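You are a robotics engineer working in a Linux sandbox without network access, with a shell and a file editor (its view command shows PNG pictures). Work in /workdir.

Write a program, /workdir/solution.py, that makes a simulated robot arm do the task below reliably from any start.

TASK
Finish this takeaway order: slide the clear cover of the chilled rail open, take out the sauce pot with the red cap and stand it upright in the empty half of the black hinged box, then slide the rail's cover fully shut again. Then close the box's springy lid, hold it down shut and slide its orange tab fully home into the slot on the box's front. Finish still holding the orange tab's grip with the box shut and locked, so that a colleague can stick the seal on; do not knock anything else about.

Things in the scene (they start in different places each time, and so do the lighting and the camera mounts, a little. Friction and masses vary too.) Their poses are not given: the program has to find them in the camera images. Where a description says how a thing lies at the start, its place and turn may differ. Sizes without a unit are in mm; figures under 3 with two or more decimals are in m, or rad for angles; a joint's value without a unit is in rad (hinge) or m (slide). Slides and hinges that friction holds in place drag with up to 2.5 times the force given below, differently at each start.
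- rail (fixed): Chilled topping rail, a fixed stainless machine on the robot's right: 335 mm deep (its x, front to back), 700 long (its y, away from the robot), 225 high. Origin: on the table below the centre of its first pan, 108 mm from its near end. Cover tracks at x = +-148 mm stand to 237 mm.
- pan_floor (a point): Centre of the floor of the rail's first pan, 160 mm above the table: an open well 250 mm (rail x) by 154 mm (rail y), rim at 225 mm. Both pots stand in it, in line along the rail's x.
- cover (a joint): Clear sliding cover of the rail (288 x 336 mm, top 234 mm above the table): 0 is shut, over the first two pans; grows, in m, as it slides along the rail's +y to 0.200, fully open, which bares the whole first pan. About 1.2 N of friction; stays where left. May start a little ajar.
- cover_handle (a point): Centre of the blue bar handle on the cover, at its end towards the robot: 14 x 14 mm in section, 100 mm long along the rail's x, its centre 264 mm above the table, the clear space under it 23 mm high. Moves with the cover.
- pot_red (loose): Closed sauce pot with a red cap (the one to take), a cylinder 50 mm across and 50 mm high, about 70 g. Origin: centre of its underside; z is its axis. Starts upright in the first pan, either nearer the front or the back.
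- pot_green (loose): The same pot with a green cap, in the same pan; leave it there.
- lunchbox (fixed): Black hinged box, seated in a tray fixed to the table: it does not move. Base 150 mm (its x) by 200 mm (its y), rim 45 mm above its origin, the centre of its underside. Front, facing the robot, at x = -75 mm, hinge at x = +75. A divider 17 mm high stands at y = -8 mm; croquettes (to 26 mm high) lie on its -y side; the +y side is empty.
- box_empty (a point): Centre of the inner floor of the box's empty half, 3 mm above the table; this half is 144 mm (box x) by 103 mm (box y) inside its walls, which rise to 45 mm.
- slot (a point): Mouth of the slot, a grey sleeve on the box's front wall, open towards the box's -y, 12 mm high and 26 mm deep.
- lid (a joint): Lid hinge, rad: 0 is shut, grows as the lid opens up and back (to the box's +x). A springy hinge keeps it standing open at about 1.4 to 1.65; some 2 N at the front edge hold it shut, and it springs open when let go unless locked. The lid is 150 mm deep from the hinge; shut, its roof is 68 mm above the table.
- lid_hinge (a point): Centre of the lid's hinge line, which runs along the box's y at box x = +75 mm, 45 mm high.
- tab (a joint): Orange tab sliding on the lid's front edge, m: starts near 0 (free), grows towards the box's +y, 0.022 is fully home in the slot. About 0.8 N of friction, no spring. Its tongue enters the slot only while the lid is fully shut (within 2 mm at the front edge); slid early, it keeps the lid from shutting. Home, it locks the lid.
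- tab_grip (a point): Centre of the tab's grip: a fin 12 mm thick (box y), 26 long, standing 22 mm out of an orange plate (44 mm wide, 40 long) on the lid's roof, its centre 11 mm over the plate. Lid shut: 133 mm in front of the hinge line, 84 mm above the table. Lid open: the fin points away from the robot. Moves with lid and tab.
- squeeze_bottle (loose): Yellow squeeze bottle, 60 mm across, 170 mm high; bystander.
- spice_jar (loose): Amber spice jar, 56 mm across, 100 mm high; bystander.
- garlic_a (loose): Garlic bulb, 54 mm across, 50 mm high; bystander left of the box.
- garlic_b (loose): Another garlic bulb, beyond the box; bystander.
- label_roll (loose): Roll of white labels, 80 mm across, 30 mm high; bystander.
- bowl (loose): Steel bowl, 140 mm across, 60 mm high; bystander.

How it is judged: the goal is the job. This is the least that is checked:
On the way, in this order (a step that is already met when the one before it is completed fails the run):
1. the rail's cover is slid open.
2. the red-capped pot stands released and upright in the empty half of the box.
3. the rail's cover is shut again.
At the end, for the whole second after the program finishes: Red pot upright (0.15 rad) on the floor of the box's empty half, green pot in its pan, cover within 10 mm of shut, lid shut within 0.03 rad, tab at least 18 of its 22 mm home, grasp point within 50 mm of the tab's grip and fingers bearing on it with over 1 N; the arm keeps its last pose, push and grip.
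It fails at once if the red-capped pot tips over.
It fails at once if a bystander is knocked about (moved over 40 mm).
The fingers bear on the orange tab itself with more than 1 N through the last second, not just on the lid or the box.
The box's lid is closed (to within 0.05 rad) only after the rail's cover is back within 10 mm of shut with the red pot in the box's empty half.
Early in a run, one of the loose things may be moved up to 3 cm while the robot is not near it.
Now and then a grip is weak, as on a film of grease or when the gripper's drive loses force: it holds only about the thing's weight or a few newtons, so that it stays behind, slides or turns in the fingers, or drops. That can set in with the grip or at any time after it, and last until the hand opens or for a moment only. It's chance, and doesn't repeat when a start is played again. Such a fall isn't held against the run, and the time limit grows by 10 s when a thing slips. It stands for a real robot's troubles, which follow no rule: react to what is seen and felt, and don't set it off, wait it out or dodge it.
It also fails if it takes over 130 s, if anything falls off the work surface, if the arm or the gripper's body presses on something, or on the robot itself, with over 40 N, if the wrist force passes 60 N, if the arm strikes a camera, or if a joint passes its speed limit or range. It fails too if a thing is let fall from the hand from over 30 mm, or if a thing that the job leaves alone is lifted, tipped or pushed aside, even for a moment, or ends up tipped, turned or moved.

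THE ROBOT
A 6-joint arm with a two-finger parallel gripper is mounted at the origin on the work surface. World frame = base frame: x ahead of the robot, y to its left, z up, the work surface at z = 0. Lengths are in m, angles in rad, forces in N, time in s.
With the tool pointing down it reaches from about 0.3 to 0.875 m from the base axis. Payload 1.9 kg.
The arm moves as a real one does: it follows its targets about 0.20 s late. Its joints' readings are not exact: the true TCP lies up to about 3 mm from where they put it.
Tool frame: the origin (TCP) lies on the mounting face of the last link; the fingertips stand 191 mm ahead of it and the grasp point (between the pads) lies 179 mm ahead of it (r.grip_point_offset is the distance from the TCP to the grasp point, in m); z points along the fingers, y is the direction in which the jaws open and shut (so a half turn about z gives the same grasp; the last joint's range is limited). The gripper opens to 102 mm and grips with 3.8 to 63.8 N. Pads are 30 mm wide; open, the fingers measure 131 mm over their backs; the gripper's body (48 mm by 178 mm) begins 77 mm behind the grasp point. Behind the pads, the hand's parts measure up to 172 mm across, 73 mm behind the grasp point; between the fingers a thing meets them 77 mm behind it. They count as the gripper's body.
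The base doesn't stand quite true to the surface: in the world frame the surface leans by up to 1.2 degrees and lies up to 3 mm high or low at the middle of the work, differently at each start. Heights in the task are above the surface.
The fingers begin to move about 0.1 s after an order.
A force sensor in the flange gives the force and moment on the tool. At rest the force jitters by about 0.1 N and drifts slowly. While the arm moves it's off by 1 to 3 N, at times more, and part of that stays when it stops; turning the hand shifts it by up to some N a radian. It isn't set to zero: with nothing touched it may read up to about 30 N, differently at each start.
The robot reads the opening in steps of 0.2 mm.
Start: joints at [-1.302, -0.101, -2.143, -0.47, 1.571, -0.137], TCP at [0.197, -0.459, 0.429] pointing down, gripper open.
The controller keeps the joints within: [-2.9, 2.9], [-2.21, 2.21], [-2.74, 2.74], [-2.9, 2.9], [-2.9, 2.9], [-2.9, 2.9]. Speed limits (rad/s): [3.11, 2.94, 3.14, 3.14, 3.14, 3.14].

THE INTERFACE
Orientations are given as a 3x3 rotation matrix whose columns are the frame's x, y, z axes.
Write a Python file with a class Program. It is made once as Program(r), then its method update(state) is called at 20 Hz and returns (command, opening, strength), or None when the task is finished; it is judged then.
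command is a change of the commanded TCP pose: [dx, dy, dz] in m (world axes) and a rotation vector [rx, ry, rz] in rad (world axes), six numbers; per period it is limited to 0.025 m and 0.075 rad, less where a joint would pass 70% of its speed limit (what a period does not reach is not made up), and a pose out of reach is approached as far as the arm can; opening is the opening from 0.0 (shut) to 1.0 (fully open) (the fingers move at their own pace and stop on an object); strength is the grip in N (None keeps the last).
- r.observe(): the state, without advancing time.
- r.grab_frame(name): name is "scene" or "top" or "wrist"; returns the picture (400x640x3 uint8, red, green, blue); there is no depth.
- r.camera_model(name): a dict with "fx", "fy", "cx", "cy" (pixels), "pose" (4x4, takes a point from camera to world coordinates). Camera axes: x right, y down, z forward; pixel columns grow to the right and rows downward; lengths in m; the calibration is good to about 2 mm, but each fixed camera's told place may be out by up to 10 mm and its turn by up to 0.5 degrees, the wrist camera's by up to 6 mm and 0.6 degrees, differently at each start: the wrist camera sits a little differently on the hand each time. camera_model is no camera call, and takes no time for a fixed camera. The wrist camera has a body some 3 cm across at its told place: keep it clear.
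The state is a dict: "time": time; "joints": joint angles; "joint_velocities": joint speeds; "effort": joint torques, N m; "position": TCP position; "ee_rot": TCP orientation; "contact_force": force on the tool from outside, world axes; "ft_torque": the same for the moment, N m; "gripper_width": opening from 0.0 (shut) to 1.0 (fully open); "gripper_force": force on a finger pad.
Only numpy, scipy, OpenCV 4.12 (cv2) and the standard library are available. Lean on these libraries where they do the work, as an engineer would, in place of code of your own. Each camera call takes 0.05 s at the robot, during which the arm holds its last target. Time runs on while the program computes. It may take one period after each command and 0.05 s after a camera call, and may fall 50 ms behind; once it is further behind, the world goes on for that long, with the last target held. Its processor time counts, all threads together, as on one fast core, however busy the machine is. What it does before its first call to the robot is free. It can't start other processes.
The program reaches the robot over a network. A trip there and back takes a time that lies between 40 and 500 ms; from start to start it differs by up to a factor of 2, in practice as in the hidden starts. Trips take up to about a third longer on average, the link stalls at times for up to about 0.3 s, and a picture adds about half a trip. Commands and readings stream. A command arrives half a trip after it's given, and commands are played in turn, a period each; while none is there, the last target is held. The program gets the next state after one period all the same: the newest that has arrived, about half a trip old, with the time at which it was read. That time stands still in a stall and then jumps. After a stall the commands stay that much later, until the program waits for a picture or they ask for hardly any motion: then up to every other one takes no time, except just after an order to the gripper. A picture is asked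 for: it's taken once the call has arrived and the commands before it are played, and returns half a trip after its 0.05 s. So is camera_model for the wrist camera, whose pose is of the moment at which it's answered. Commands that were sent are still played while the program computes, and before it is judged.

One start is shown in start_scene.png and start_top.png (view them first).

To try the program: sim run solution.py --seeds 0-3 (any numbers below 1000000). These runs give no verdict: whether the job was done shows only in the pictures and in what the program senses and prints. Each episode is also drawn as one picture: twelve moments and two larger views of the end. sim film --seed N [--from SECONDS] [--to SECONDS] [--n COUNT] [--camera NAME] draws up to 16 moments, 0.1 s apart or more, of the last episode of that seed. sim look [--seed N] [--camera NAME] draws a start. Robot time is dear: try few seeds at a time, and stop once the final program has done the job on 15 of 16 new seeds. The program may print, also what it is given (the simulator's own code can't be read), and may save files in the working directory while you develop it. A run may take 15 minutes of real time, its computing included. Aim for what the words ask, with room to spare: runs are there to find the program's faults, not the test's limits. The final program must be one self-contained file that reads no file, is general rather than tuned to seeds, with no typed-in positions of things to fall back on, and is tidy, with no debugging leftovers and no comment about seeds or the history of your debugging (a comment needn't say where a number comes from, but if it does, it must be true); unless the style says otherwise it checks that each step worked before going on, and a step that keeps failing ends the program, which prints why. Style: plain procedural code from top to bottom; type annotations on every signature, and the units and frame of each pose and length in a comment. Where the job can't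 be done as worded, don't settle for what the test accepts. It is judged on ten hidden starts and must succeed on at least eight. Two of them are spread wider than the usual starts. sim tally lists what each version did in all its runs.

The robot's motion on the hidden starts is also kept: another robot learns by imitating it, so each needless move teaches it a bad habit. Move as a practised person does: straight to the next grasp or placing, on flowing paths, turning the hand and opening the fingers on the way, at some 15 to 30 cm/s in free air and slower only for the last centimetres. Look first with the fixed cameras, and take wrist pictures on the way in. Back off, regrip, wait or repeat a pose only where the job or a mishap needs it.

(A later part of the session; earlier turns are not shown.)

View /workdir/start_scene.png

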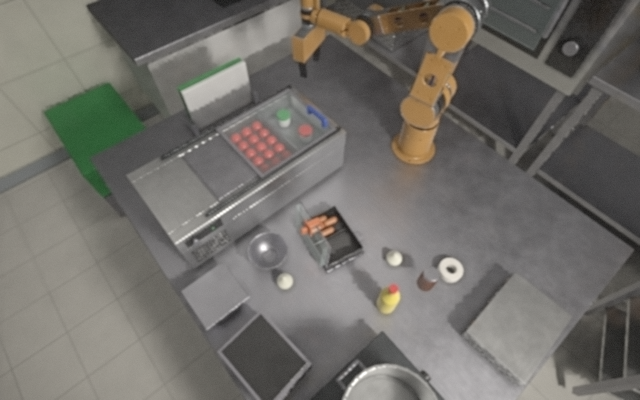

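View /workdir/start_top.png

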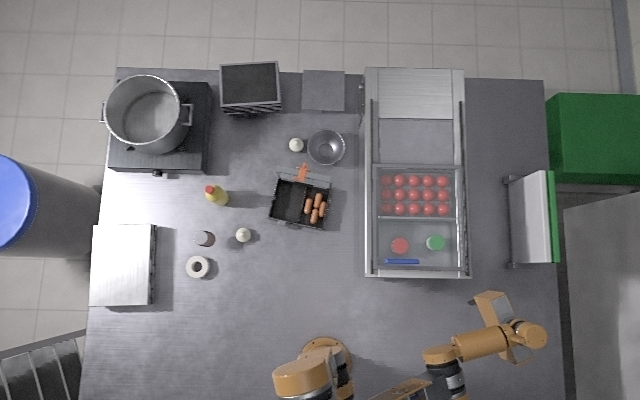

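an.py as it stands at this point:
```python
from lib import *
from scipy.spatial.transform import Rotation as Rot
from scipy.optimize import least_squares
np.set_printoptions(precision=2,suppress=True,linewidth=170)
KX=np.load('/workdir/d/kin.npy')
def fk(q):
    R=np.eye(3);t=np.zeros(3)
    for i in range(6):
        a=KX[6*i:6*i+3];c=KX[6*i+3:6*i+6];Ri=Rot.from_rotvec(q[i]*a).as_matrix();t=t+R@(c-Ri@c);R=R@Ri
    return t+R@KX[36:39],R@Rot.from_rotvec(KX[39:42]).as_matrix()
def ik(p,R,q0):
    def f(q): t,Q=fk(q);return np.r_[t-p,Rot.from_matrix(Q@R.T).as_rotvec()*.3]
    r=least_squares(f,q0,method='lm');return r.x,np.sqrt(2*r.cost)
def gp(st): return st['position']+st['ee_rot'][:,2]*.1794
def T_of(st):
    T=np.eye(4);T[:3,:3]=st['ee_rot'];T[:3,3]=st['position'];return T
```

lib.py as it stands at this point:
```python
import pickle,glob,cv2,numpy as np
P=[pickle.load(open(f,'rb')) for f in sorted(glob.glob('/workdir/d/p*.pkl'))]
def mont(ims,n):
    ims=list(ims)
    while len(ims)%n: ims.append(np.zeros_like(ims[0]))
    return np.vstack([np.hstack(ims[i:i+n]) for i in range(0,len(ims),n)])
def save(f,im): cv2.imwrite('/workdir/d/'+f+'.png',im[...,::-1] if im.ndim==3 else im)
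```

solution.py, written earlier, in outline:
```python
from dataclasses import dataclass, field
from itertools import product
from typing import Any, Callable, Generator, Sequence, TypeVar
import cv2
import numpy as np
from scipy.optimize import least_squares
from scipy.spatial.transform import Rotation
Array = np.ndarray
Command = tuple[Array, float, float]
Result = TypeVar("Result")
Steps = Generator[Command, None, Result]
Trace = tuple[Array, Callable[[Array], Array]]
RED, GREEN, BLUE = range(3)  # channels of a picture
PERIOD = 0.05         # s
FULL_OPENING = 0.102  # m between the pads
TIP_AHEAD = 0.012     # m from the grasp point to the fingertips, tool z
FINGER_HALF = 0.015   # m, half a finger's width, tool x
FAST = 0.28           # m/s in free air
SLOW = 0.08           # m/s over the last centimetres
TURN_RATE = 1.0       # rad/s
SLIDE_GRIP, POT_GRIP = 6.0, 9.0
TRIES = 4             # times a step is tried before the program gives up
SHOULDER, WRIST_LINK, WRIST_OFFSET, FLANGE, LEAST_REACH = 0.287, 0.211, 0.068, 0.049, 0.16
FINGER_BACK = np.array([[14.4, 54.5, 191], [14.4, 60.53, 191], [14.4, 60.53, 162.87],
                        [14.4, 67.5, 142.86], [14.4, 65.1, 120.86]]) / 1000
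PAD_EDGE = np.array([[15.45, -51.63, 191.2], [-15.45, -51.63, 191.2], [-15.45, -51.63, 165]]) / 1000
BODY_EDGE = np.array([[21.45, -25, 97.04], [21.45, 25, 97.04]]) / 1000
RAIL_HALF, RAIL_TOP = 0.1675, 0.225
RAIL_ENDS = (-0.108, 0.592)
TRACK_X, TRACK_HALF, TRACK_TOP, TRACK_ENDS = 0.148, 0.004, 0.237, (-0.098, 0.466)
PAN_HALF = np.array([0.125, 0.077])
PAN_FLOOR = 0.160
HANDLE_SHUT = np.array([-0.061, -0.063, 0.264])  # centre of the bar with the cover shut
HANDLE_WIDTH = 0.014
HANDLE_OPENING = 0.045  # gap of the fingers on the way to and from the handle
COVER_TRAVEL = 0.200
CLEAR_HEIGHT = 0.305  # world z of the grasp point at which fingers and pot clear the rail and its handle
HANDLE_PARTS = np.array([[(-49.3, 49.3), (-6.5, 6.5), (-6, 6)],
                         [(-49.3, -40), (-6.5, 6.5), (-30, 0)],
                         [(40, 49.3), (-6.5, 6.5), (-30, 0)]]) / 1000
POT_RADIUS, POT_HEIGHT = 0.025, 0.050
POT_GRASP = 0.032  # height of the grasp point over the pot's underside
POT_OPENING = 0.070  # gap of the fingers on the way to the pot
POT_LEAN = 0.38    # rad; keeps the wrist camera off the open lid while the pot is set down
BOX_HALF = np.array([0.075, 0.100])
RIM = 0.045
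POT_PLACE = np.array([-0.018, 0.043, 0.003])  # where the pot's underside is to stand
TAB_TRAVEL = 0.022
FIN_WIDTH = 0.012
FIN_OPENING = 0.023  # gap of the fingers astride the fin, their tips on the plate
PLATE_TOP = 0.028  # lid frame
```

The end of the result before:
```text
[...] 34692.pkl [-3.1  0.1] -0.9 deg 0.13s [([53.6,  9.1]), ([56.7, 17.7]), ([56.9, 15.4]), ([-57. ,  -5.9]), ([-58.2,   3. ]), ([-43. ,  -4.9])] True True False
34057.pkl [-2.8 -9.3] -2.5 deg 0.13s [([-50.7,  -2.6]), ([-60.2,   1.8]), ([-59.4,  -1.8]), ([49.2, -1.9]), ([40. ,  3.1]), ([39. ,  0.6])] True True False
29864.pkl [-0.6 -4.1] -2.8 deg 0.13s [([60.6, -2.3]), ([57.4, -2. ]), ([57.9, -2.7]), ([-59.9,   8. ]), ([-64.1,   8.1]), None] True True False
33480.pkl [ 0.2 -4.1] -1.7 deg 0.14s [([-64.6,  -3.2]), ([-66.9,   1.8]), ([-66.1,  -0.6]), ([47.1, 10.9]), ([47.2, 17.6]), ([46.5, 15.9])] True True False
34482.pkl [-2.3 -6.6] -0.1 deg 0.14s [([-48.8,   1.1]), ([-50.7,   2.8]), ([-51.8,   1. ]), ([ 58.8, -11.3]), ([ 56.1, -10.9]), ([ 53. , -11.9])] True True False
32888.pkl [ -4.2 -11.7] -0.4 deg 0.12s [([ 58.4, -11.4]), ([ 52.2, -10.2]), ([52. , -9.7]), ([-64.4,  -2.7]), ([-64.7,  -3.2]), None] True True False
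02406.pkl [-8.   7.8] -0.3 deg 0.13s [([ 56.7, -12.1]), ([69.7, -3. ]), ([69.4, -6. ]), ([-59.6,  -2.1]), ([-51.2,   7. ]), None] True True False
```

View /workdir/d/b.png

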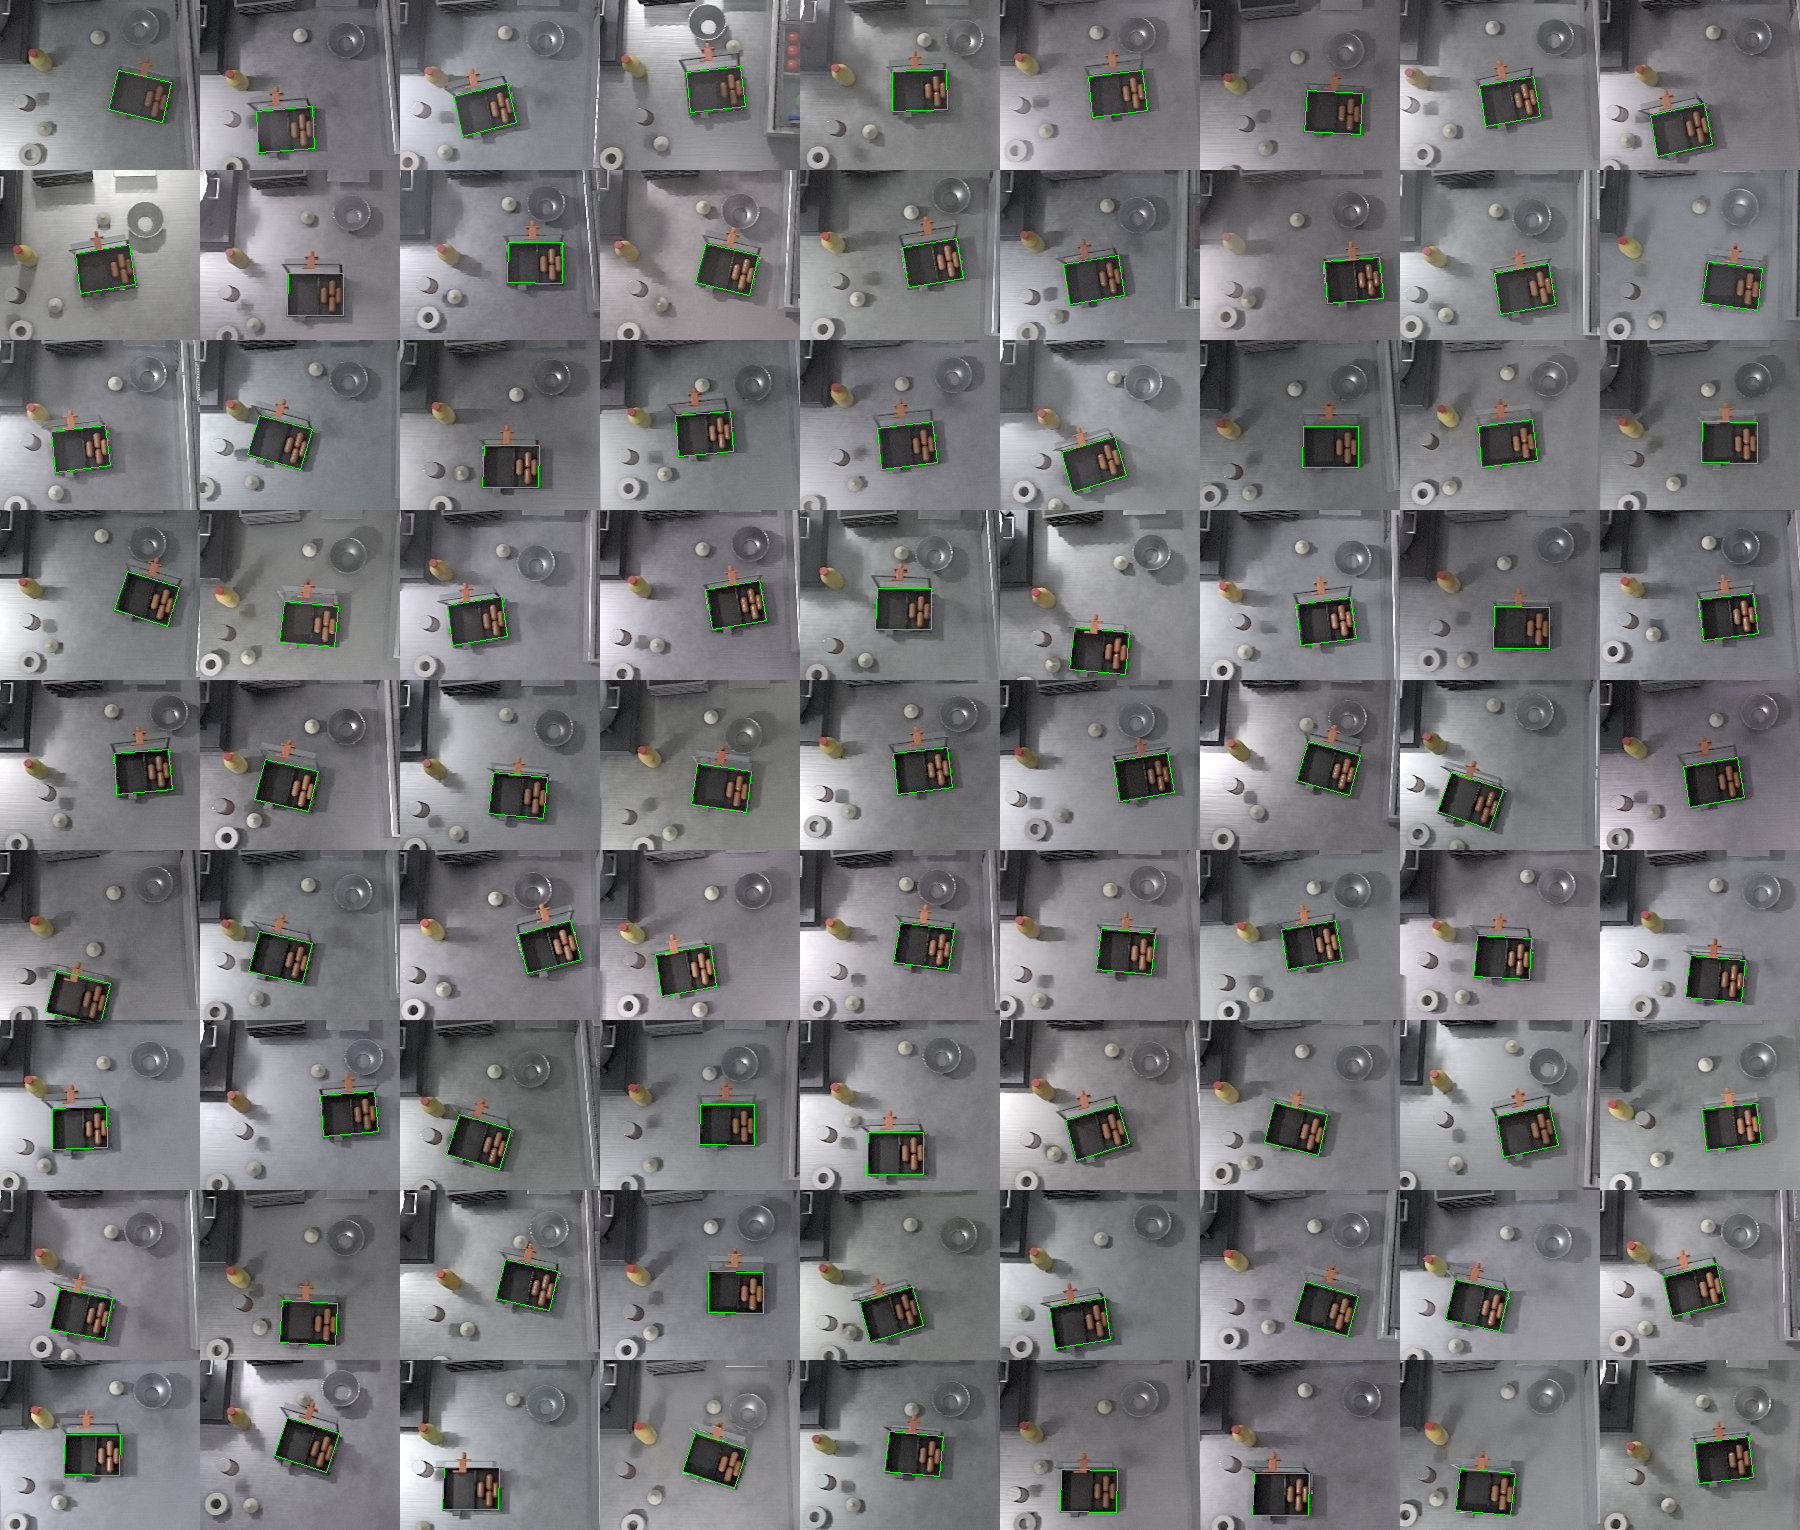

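```bash
cd /workdir; cat > t10.py <<'E'
from an import *
from solution import *
np.set_printoptions(precision=0)
cam=P[0]['top'][1];rows=[]
for f in sorted(glob.glob('looks/*.png')):
    raw=cv2.imread(f)[...,::-1].copy();v=View(balanced(raw),cam);b=find_box(v);r,_=find_rail(v);I=cv2.GaussianBlur(v.image,(0,0),.7);R,G,B=np.moveaxis(I,2,0)
    js=[within(b,c) for c,s,_ in blobs(v,(R-B>.1*R)&(R-G>.07*R)&(R<150),.02)];js=[j for j in js if .115<j[1]<.45 and abs(j[0])<.2]
    bs=[within(b,c) for c,s,_ in blobs(v,(G-B>.3*G)&(R-G<.22*R),.06)];bs=[j for j in bs if .1<j[1]<.5 and abs(j[0])<.3]
    j=min(js,key=lambda j:np.hypot(j[0]+.05,j[1]-.1),default=np.ones(3));bt=min(bs,key=lambda j:np.hypot(j[0]+.05,j[1]-.1),default=np.ones(3))
    rows.append((f[6:9],j[:2]*1e3,bt[:2]*1e3,np.hypot(*b[:2,3]),-within(r,b[:3,3])[0],raw))
A=sorted(rows,key=lambda r:np.hypot(max(0,r[1][0]+25),r[1][1]-100))[:6];print('jar',[(r[0],r[1]) for r in A])
B=sorted(rows,key=lambda r:np.hypot(r[2][0]+25,max(0,r[2][1]-132)))[:4];print('bottle',[(r[0],r[2]) for r in B])
print('near',[(r[0],round(r[3],3)) for r in sorted(rows,key=lambda r:r[3])[:4]]);print('rail',[(r[0],round(r[4],3)) for r in sorted(rows,key=lambda r:r[4])[:4]])
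save('a',mont([cv2.resize(r[5][140:290,170:330],None,fx=3,fy=3,interpolation=cv2.INTER_CUBIC) for r in A+B[:2]],4))
E
OMP_NUM_THREADS=1 python3 t10.py
```

View /workdir/d/a.png

```text
jar [('202', array([-124.,  182.])), ('208', array([ 62., 163.])), ('268', array([ 75., 221.])), ('276', array([ 86., 217.])), ('250', array([ 93., 216.])), ('236', array([ 15., 271.]))]
bottle [('202', array([ 39., 196.])), ('268', array([ 58., 188.])), ('276', array([ 76., 195.])), ('252', array([ 82., 219.]))]
near [('230', np.float64(0.448)), ('201', np.float64(0.463)), ('279', np.float64(0.463)), ('233', np.float64(0.472))]
rail [('219', np.float64(0.319)), ('264', np.float64(0.342)), ('212', np.float64(0.345)), ('239', np.float64(0.347))]
```

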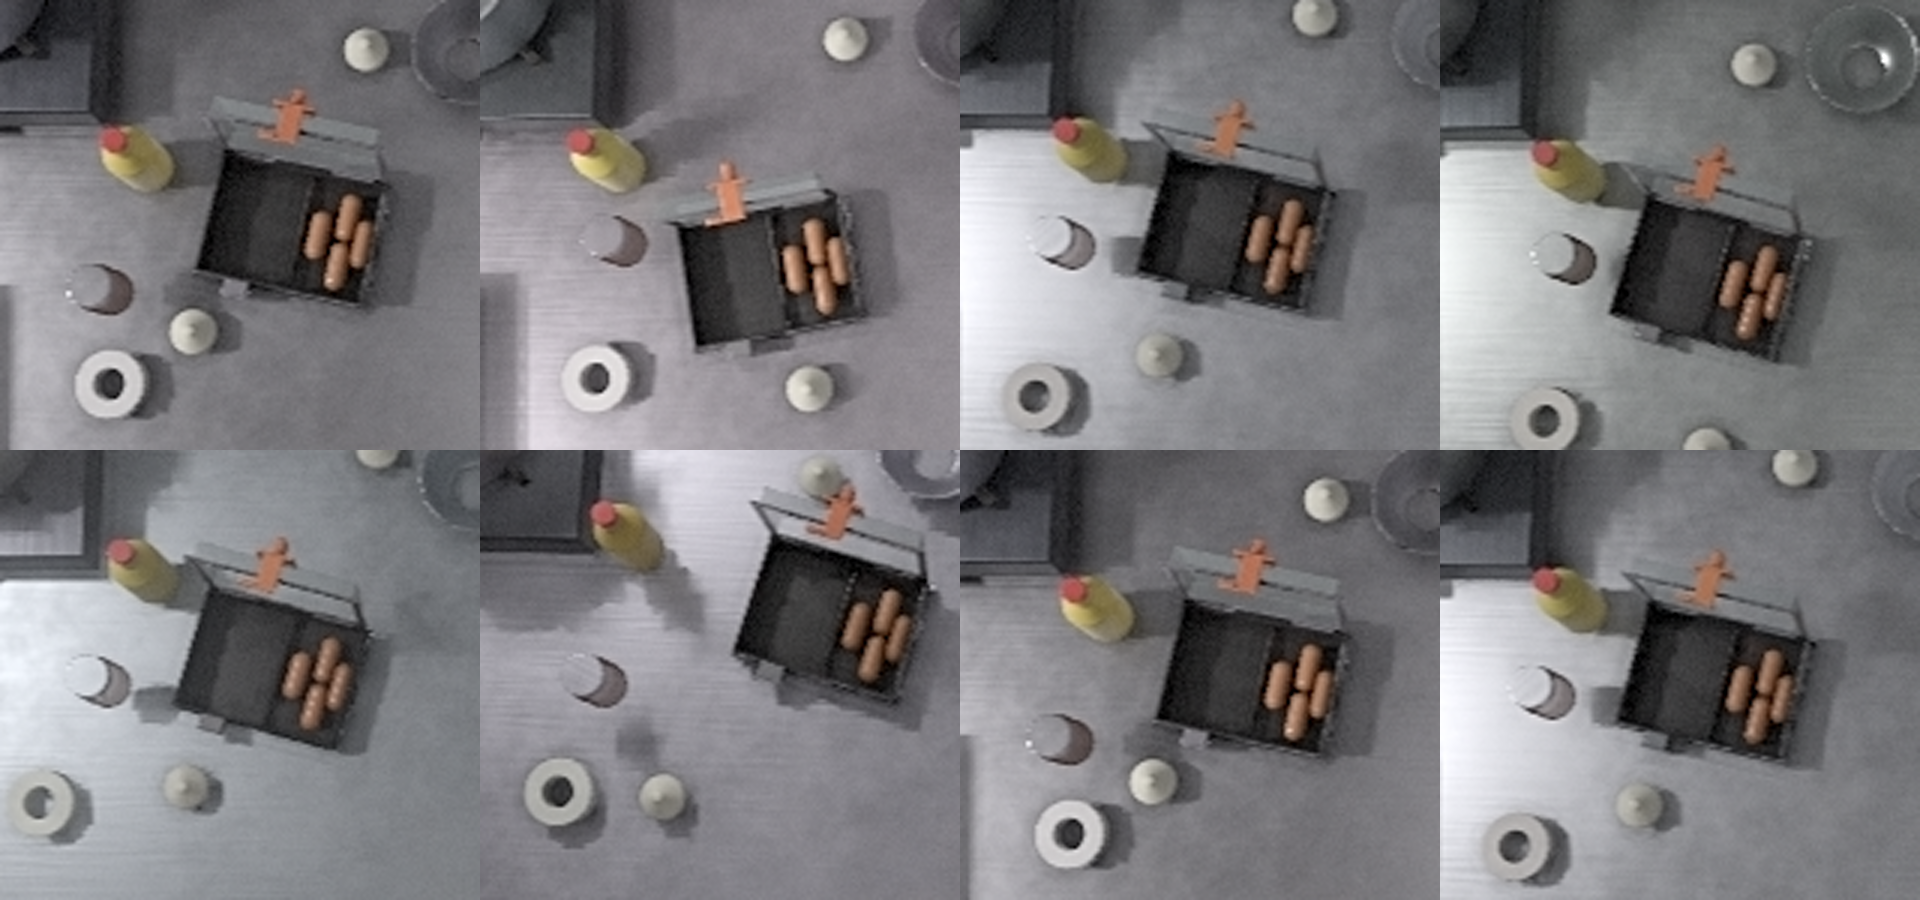

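```bash
cd /workdir; sim run solution.py --seeds 115,230,219,276 | grep -v -e printed: | sed 's/(forces smoothed.*limit)//'; cat > ends.py <<'E'
from lib import *
import os,sys
F=[sorted(glob.glob('pics/film_*_%s.png'%s),key=os.path.getmtime)[-1] for s in sys.argv[1:]]
save('a',mont([cv2.resize(cv2.imread(f)[675:,:,::-1],None,fx=.8,fy=.8) for f in F],2))
E
python3 ends.py 115 230 219 276; sed -n 1,125p solution.py
```

View /workdir/d/a.png

```text
seed 115: ran (37.29 s, 0.77 s of it while the program computed)
  peaks : {'wrist_N': 21.0, 'joint_speed': 0.45}
    Done: the box is shut and locked, and the tab is held.
seed 230: ran (41.18 s, 0.77 s of it while the program computed)
  peaks : {'wrist_N': 26.71, 'joint_speed': 0.49}
    Done: the box is shut and locked, and the tab is held.
seed 219: ran (36.51 s, 0.74 s of it while the program computed)
  peaks : {'wrist_N': 22.53, 'joint_speed': 0.39}
    Done: the box is shut and locked, and the tab is held.
seed 276: ran (39.48 s, 0.81 s of it while the program computed)
  peaks : {'wrist_N': 18.67, 'joint_speed': 0.34}
    Done: the box is shut and locked, and the tab is held.
seed 115 drawn, picture: /workdir/pics/film_61_115.png
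seed 219 drawn, picture: /workdir/pics/film_61_219.png
seed 230 drawn, picture: /workdir/pics/film_61_230.png
seed 276 drawn, picture: /workdir/pics/film_61_276.png
4 run
"""Finish a takeaway order: put the red-capped pot into the box, then lock the box.

Lengths are in m, angles in rad, forces in N and times in s unless a comment says otherwise.

Frames:
  world  the robot's base frame.
  tool   origin at the TCP, z along the fingers, y along the jaws, camera on the +x side.
  rail   origin on the table below the first pan's centre, y along the cover's travel.
  box    origin at the centre of its underside, x from front to hinge, +y the empty half.
  lid    (distance from the hinge, box y, height over the plane of the lid's rim).

Plain numbers that shift a point or a pose are in m, in the frame that it is given in.
A hand pose is five numbers: the grasp point (world, m), the yaw of the tool's x axis about the
world's z (rad), and the lean (rad) by which the fingers point out along that yaw, 0 being down.
"""
from dataclasses import dataclass, field
from itertools import product
from typing import Any, Callable, Generator, Sequence, TypeVar

import cv2
import numpy as np
from scipy.optimize import least_squares
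from scipy.spatial.transform import Rotation

Array = np.ndarray
Command = tuple[Array, float, float]
Result = TypeVar("Result")
Steps = Generator[Command, None, Result]
# A one-channel picture, and a map from a fit's unknowns to short edges in it (N x 2 x 2, pixels).
# Seen along an edge, the channel is higher on the left.
Trace = tuple[Array, Callable[[Array], Array]]

RED, GREEN, BLUE = range(3)  # channels of a picture

# ---- Robot ----
PERIOD = 0.05         # s
FULL_OPENING = 0.102  # m between the pads
TIP_AHEAD = 0.012     # m from the grasp point to the fingertips, tool z
FINGER_HALF = 0.015   # m, half a finger's width, tool x
FAST = 0.28           # m/s in free air
SLOW = 0.08           # m/s over the last centimetres
TURN_RATE = 1.0       # rad/s
# Grips, N. The jaws give way at about twice the grip, which limits the force of a push against a stop.
SLIDE_GRIP, POT_GRIP = 6.0, 9.0
TRIES = 4             # times a step is tried before the program gives up
# The arm, m: height of the shoulder, the wrist link's length and its offset from the arm's plane,
# the flange's length, and the least distance kept between the shoulder and the wrist link's root.
SHOULDER, WRIST_LINK, WRIST_OFFSET, FLANGE, LEAST_REACH = 0.287, 0.211, 0.068, 0.049, 0.16
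# Outline of the open hand as the wrist camera sees it (tool frame, m).
FINGER_BACK = np.array([[14.4, 54.5, 191], [14.4, 60.53, 191], [14.4, 60.53, 162.87],
                        [14.4, 67.5, 142.86], [14.4, 65.1, 120.86]]) / 1000
PAD_EDGE = np.array([[15.45, -51.63, 191.2], [-15.45, -51.63, 191.2], [-15.45, -51.63, 165]]) / 1000
BODY_EDGE = np.array([[21.45, -25, 97.04], [21.45, 25, 97.04]]) / 1000

# ---- Rail (rail frame, m) ----
RAIL_HALF, RAIL_TOP = 0.1675, 0.225
RAIL_ENDS = (-0.108, 0.592)
TRACK_X, TRACK_HALF, TRACK_TOP, TRACK_ENDS = 0.148, 0.004, 0.237, (-0.098, 0.466)
PAN_HALF = np.array([0.125, 0.077])
PAN_FLOOR = 0.160
HANDLE_SHUT = np.array([-0.061, -0.063, 0.264])  # centre of the bar with the cover shut
HANDLE_WIDTH = 0.014
HANDLE_OPENING = 0.045  # gap of the fingers on the way to and from the handle
COVER_TRAVEL = 0.200
CLEAR_HEIGHT = 0.305  # world z of the grasp point at which fingers and pot clear the rail and its handle
# The rounded bar and its two posts as ranges of x, y and z about the bar's centre.
HANDLE_PARTS = np.array([[(-49.3, 49.3), (-6.5, 6.5), (-6, 6)],
                         [(-49.3, -40), (-6.5, 6.5), (-30, 0)],
                         [(40, 49.3), (-6.5, 6.5), (-30, 0)]]) / 1000

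# ---- Pot (m) ----
POT_RADIUS, POT_HEIGHT = 0.025, 0.050
POT_GRASP = 0.032  # height of the grasp point over the pot's underside
POT_OPENING = 0.070  # gap of the fingers on the way to the pot
POT_LEAN = 0.38    # rad; keeps the wrist camera off the open lid while the pot is set down

# ---- Box (box frame, m) ----
BOX_HALF = np.array([0.075, 0.100])
RIM = 0.045
POT_PLACE = np.array([-0.018, 0.043, 0.003])  # where the pot's underside is to stand
TAB_TRAVEL = 0.022
FIN_WIDTH = 0.012
FIN_OPENING = 0.023  # gap of the fingers astride the fin, their tips on the plate
PLATE_TOP = 0.028  # lid frame
# The tab's fin, plate, skirt and tongue as ranges of the three lid coordinates.
TAB_PARTS = np.array([[(120.5, 145.5), (-6, 6), (28, 49.5)],
                      [(120.5, 160), (-22, 22), (24, 28)],
                      [(157, 160), (-11, 11), (-15, 24)],
                      [(157, 164), (11, 29), (-15.4, -9.2)]]) / 1000


class StepFailed(Exception):
    """A step of the job cannot be completed."""


@dataclass
class View:
    image: Array            # RGB, balanced
    camera: dict[str, Any]  # as from camera_model, its pose camera to world


@dataclass
class Arm:
    r: Any
    state: dict[str, Any]             # the newest reading
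    pose: Array = field(init=False)   # the commanded hand pose
    tcp: Array = field(init=False)    # the commanded TCP frame, tool to world, 4x4
    opening: float = FULL_OPENING     # the commanded gap of the fingers, m
    strength: float = SLIDE_GRIP      # the commanded grip, N
    camera: dict[str, Any] = field(default_factory=dict)  # wrist camera, its pose camera to tool


@dataclass
class Scene:
    rail: Array                   # rail to world, 4x4
    cover: float                  # m open
    box: Array                    # box to world, 4x4
    red: Array                    # centre of the red cap (world, m)
    green: Array | None           # centre of the green cap (world, m)
    lid: float = 1.52             # rad open; the middle of its range until it is seen
    tab: float = 0.0              # m slid
    box_view: View | None = None  # the wrist picture taken on the way in with the pot
    floor: Array | None = None    # the point of the box's floor that the pot was felt to touch (world, m)
```

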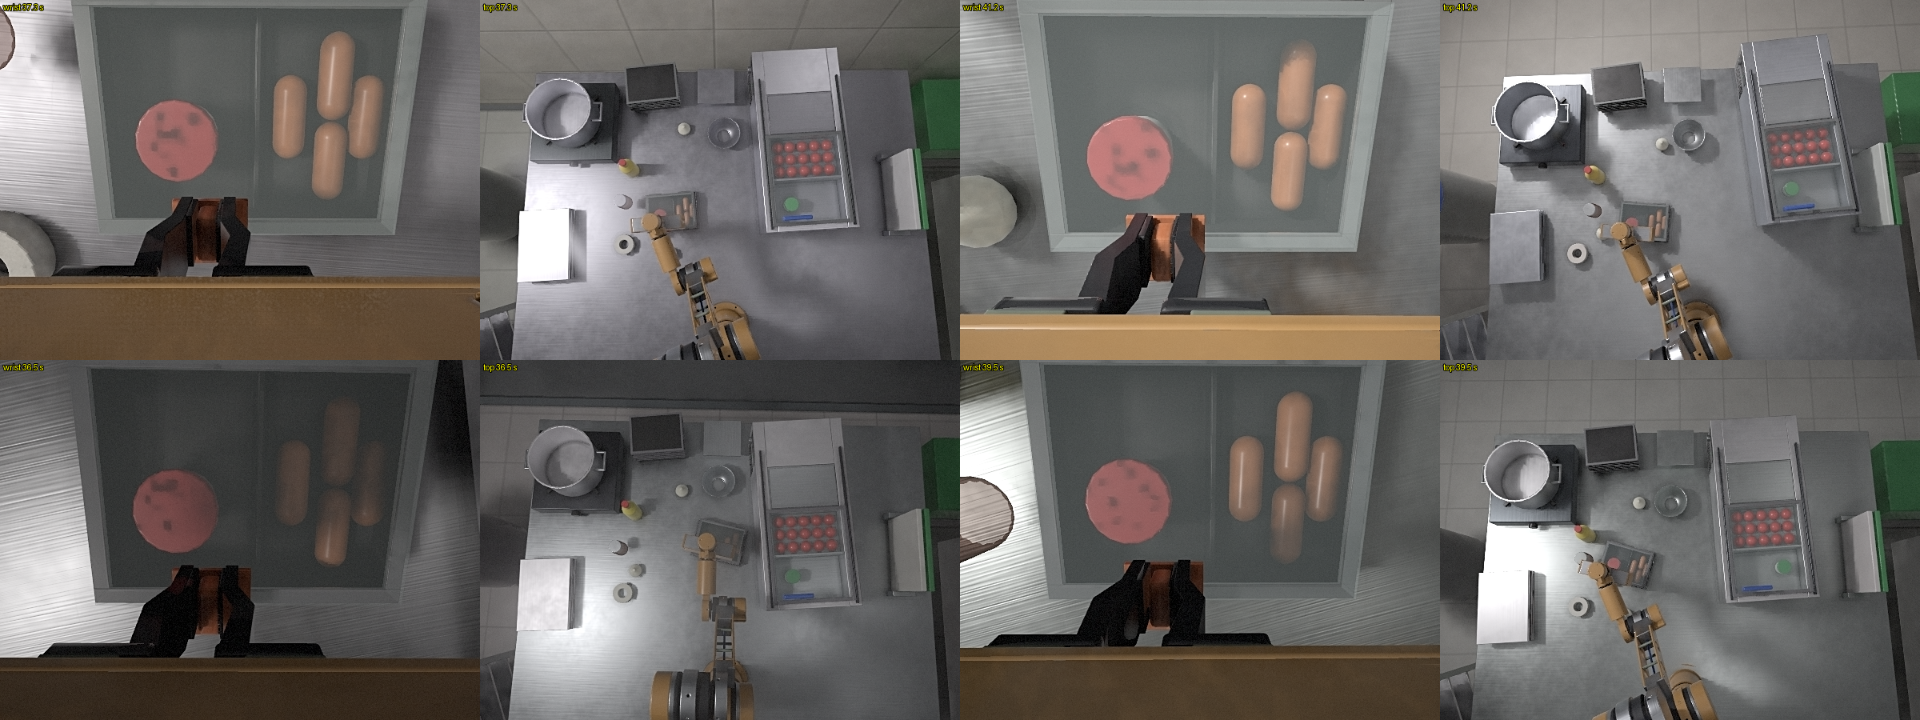

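```bash
cd /workdir && sim run solution.py --seeds 300-307 | grep -v -e drawn | cut -c1-220; cat ends.py
```

```text
seed 300: ran (37.17 s, 0.75 s of it while the program computed)
  peaks (forces smoothed over 0.04 s; joint_speed as a share of its limit): {'wrist_N': 23.07, 'joint_speed': 0.36}
  printed:
    Done: the box is shut and locked, and the tab is held.
seed 301: ran (37.79 s, 0.72 s of it while the program computed)
  peaks (forces smoothed over 0.04 s; joint_speed as a share of its limit): {'wrist_N': 22.6, 'joint_speed': 0.32}
  printed:
    Done: the box is shut and locked, and the tab is held.
seed 302: ran (37.71 s, 0.8 s of it while the program computed)
  peaks (forces smoothed over 0.04 s; joint_speed as a share of its limit): {'wrist_N': 21.61, 'joint_speed': 0.36}
  printed:
    Done: the box is shut and locked, and the tab is held.
seed 303: ran (37.38 s, 0.77 s of it while the program computed)
  peaks (forces smoothed over 0.04 s; joint_speed as a share of its limit): {'wrist_N': 17.3, 'joint_speed': 0.4}
  printed:
    Done: the box is shut and locked, and the tab is held.
seed 304: ran (36.29 s, 0.78 s of it while the program computed)
  peaks (forces smoothed over 0.04 s; joint_speed as a share of its limit): {'wrist_N': 21.95, 'joint_speed': 0.36}
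  printed:
    Done: the box is shut and locked, and the tab is held.
seed 305: ran (37.08 s, 0.78 s of it while the program computed)
  peaks (forces smoothed over 0.04 s; joint_speed as a share of its limit): {'wrist_N': 21.79, 'joint_speed': 0.35}
  printed:
    Done: the box is shut and locked, and the tab is held.
seed 306: ran (37.45 s, 0.77 s of it while the program computed)
  peaks (forces smoothed over 0.04 s; joint_speed as a share of its limit): {'wrist_N': 21.23, 'joint_speed': 0.36}
  printed:
    Done: the box is shut and locked, and the tab is held.
seed 307: ran (37.73 s, 0.78 s of it while the program computed)
  peaks (forces smoothed over 0.04 s; joint_speed as a share of its limit): {'wrist_N': 24.53, 'joint_speed': 0.4}
  printed:
    Done: the box is shut and locked, and the tab is held.
8 run
from lib import *
import os,sys
F=[sorted(glob.glob('pics/film_*_%s.png'%s),key=os.path.getmtime)[-1] for s in sys.argv[1:]]
save('a',mont([cv2.resize(cv2.imread(f)[675:,:,::-1],None,fx=.8,fy=.8) for f in F],2))
```

```bash
cd /workdir && python3 ends.py 300 301 302 303 304 305 306 307 && cp d/a.png d/e1.png; sim run solution.py --seeds 308-315 | grep -v -e drawn | cut -c1-220; python3 ends.py 308 309 310 311 312 313 314 315
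```

View /workdir/d/e1.png

```text
seed 308: ran (36.05 s, 0.74 s of it while the program computed)
  peaks (forces smoothed over 0.04 s; joint_speed as a share of its limit): {'wrist_N': 20.06, 'joint_speed': 0.46}
  printed:
    Done: the box is shut and locked, and the tab is held.
seed 309: ran (35.27 s, 0.77 s of it while the program computed)
  peaks (forces smoothed over 0.04 s; joint_speed as a share of its limit): {'wrist_N': 23.12, 'joint_speed': 0.34}
  printed:
    Done: the box is shut and locked, and the tab is held.
seed 310: ran (36.82 s, 0.79 s of it while the program computed)
  peaks (forces smoothed over 0.04 s; joint_speed as a share of its limit): {'wrist_N': 16.28, 'joint_speed': 0.33}
  printed:
    Done: the box is shut and locked, and the tab is held.
seed 311: ran (39.88 s, 0.75 s of it while the program computed)
  peaks (forces smoothed over 0.04 s; joint_speed as a share of its limit): {'wrist_N': 20.37, 'joint_speed': 0.32}
  printed:
    Done: the box is shut and locked, and the tab is held.
seed 312: ran (38.68 s, 0.76 s of it while the program computed)
  peaks (forces smoothed over 0.04 s; joint_speed as a share of its limit): {'wrist_N': 15.91, 'joint_speed': 0.43}
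  printed:
    Done: the box is shut and locked, and the tab is held.
seed 313: ran (36.29 s, 0.78 s of it while the program computed)
  peaks (forces smoothed over 0.04 s; joint_speed as a share of its limit): {'wrist_N': 21.16, 'joint_speed': 0.4}
  printed:
    Done: the box is shut and locked, and the tab is held.
seed 314: ran (36.53 s, 0.77 s of it while the program computed)
  peaks (forces smoothed over 0.04 s; joint_speed as a share of its limit): {'wrist_N': 23.25, 'joint_speed': 0.41}
  printed:
    Done: the box is shut and locked, and the tab is held.
seed 315: ran (37.08 s, 0.73 s of it while the program computed)
  peaks (forces smoothed over 0.04 s; joint_speed as a share of its limit): {'wrist_N': 23.7, 'joint_speed': 0.4}
  printed:
    Done: the box is shut and locked, and the tab is held.
8 run
```

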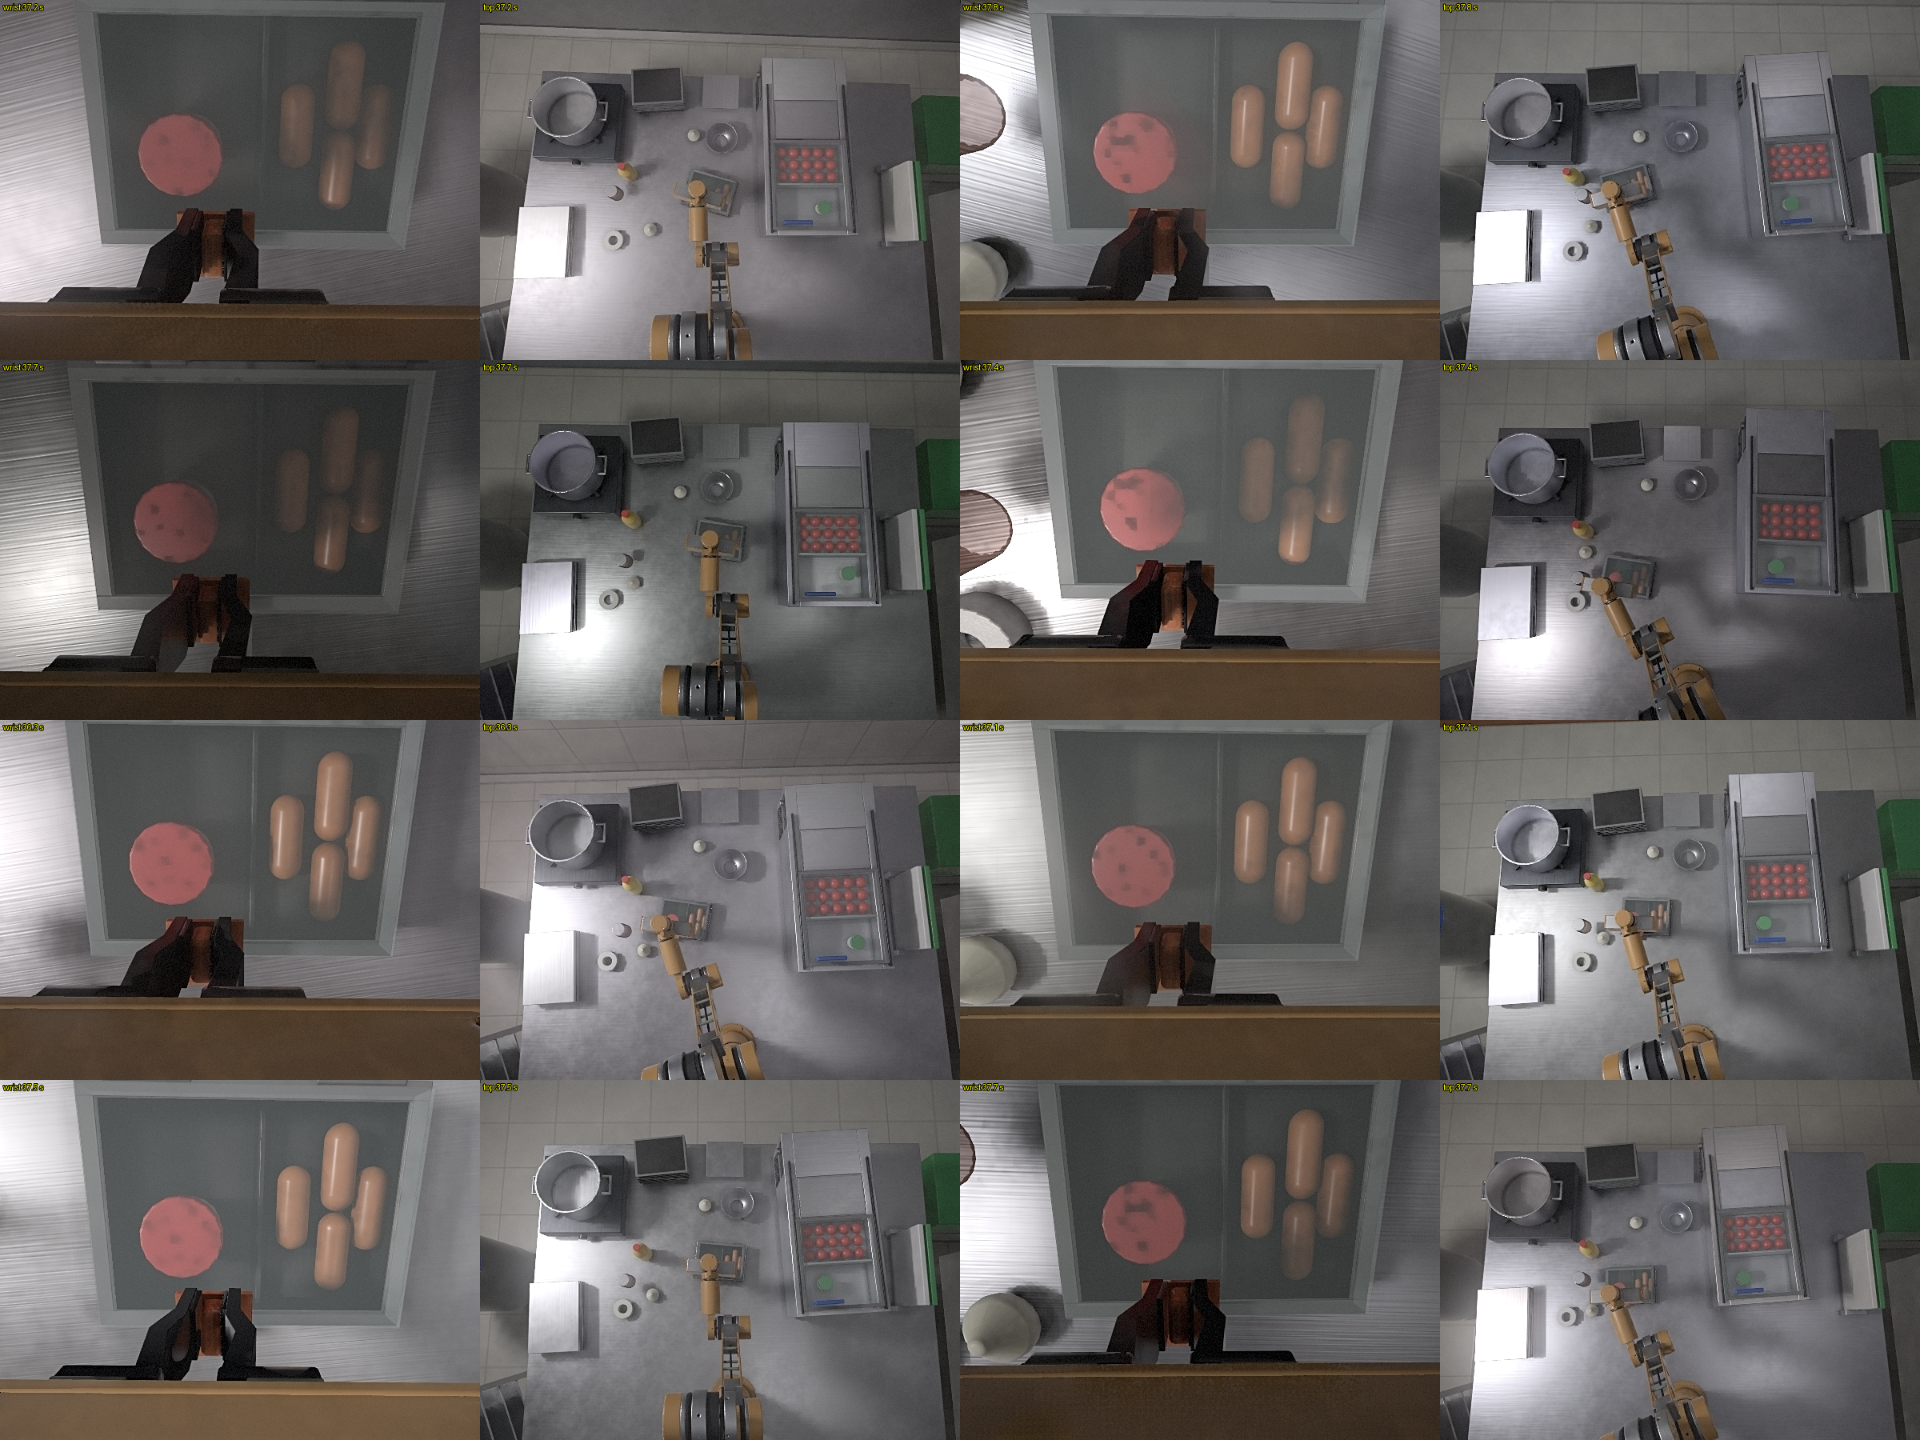

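View /workdir/d/a.png

```bash
cd /workdir && sim tally | tail -30 | cut -c1-220; grep -n -i -e 'seed' -e 'open(' -e imwrite -e imread -e '^import' -e '^from' -e 'print(' solution.py; wc -l solution.py
```

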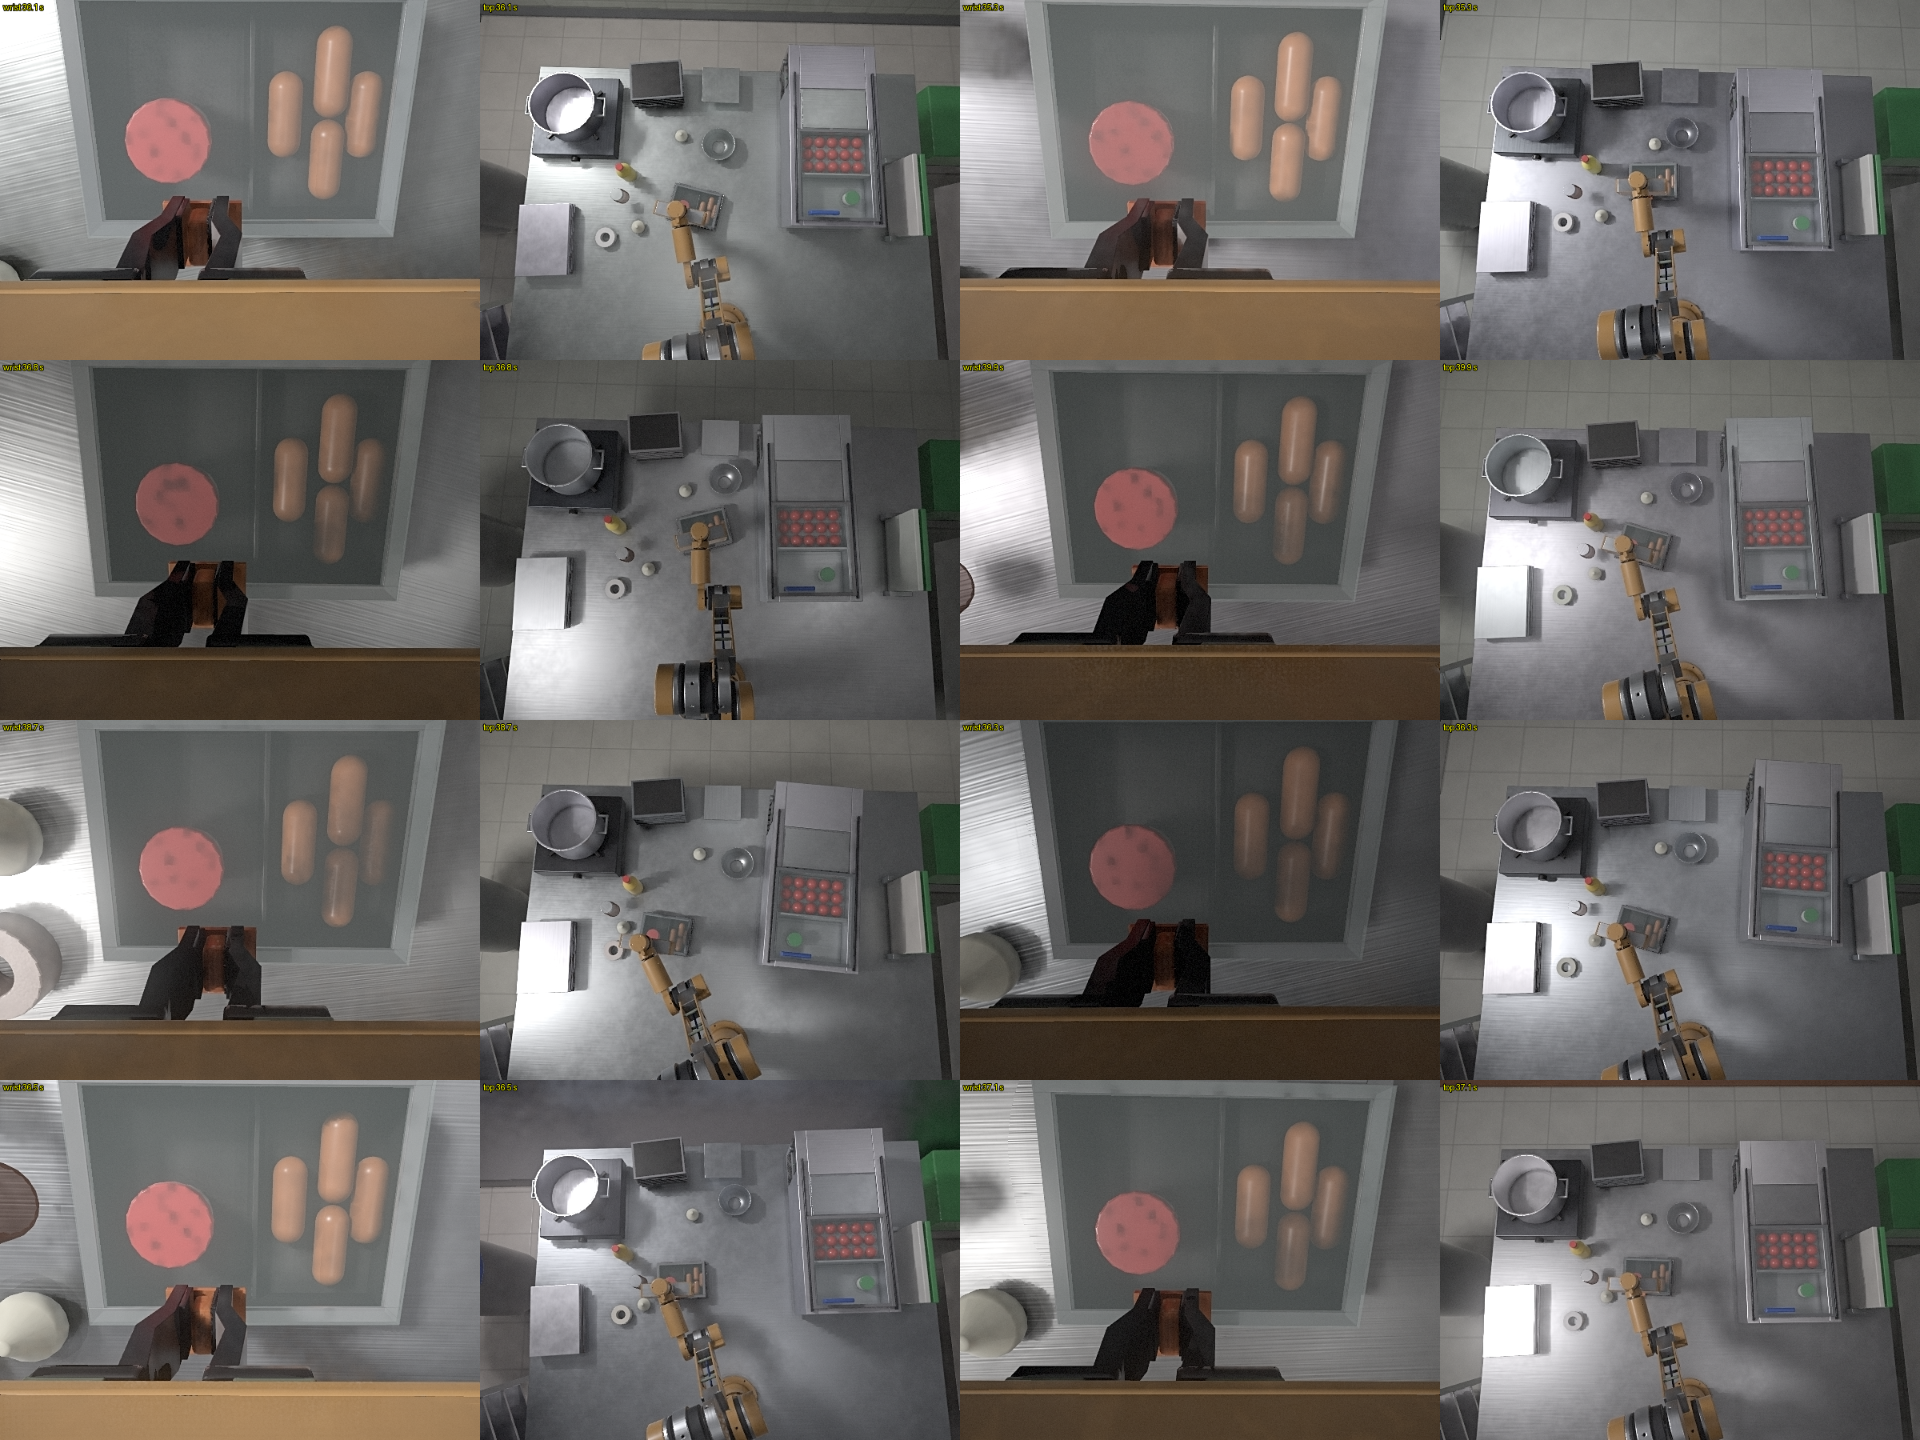

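```text
versions 1-2: 13 runs
version 3, ex1.py: 1 runs, on seeds 0; peak wrist force 60 N, highest fall 0 mm, largest shift of a thing to be left alone 0 mm
version 4, ex1.py: 1 runs, on seeds 0; peak wrist force 23 N, highest fall 0 mm, largest shift of a thing to be left alone 0 mm
version 5, ex2.py: 1 runs, on seeds 0; peak wrist force 17 N, highest fall 0 mm, largest shift of a thing to be left alone 0 mm
version 6, ex2.py: 1 runs, on seeds 1; peak wrist force 15 N, highest fall 0 mm, largest shift of a thing to be left alone 0 mm
version 7, dev.py: 3 runs, on seeds 0-2; peak wrist force 28 N, highest fall 0 mm, largest shift of a thing to be left alone 0 mm
version 8, dev.py: 4 runs, on seeds 3-6; peak wrist force 30 N, highest fall 0 mm, largest shift of a thing to be left alone 0 mm
version 9, fault.py: 4 runs, on seeds 3-6; peak wrist force 30 N, highest fall 0 mm, largest shift of a thing to be left alone 0 mm
version 10, dev.py: 8 runs, on seeds 7-14; peak wrist force 33 N, highest fall 0 mm, largest shift of a thing to be left alone 0 mm
version 11, fault.py: 3 runs, on seeds 3-5; peak wrist force 33 N, highest fall 0 mm, largest shift of a thing to be left alone 0 mm
version 12, solution.py: 16 runs, on seeds 100-115; peak wrist force 34 N, highest fall 0 mm, largest shift of a thing to be left alone 0 mm
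version 13, dev.py: 2 runs, on seeds 103-104; peak wrist force 25 N, highest fall 0 mm, largest shift of a thing to be left alone 0 mm
version 14, solution.py as it stands: 20 runs, on seeds 115,219,230,276,300-315; peak wrist force 27 N, highest fall 0 mm, largest shift of a thing to be left alone 0 mm
16:from dataclasses import dataclass, field
17:from itertools import product
18:from typing import Any, Callable, Generator, Sequence, TypeVar
20:import cv2
21:import numpy as np
22:from scipy.optimize import least_squares
23:from scipy.spatial.transform import Rotation
302:        print("The fingers' outline is unclear; the wrist camera is used as told.")
879:        print("The red pot was not felt to reach the box; looking for it.")
952:        print("The lid stops short; pushing the tab's tongue off the top of the slot.")
974:        print("The tab was not felt to be home and held; trying again.")
993:        print("Done: the box is shut and locked, and the tab is held.")
995:        print(f"Stopped: {reason}.")
1007 solution.py
```

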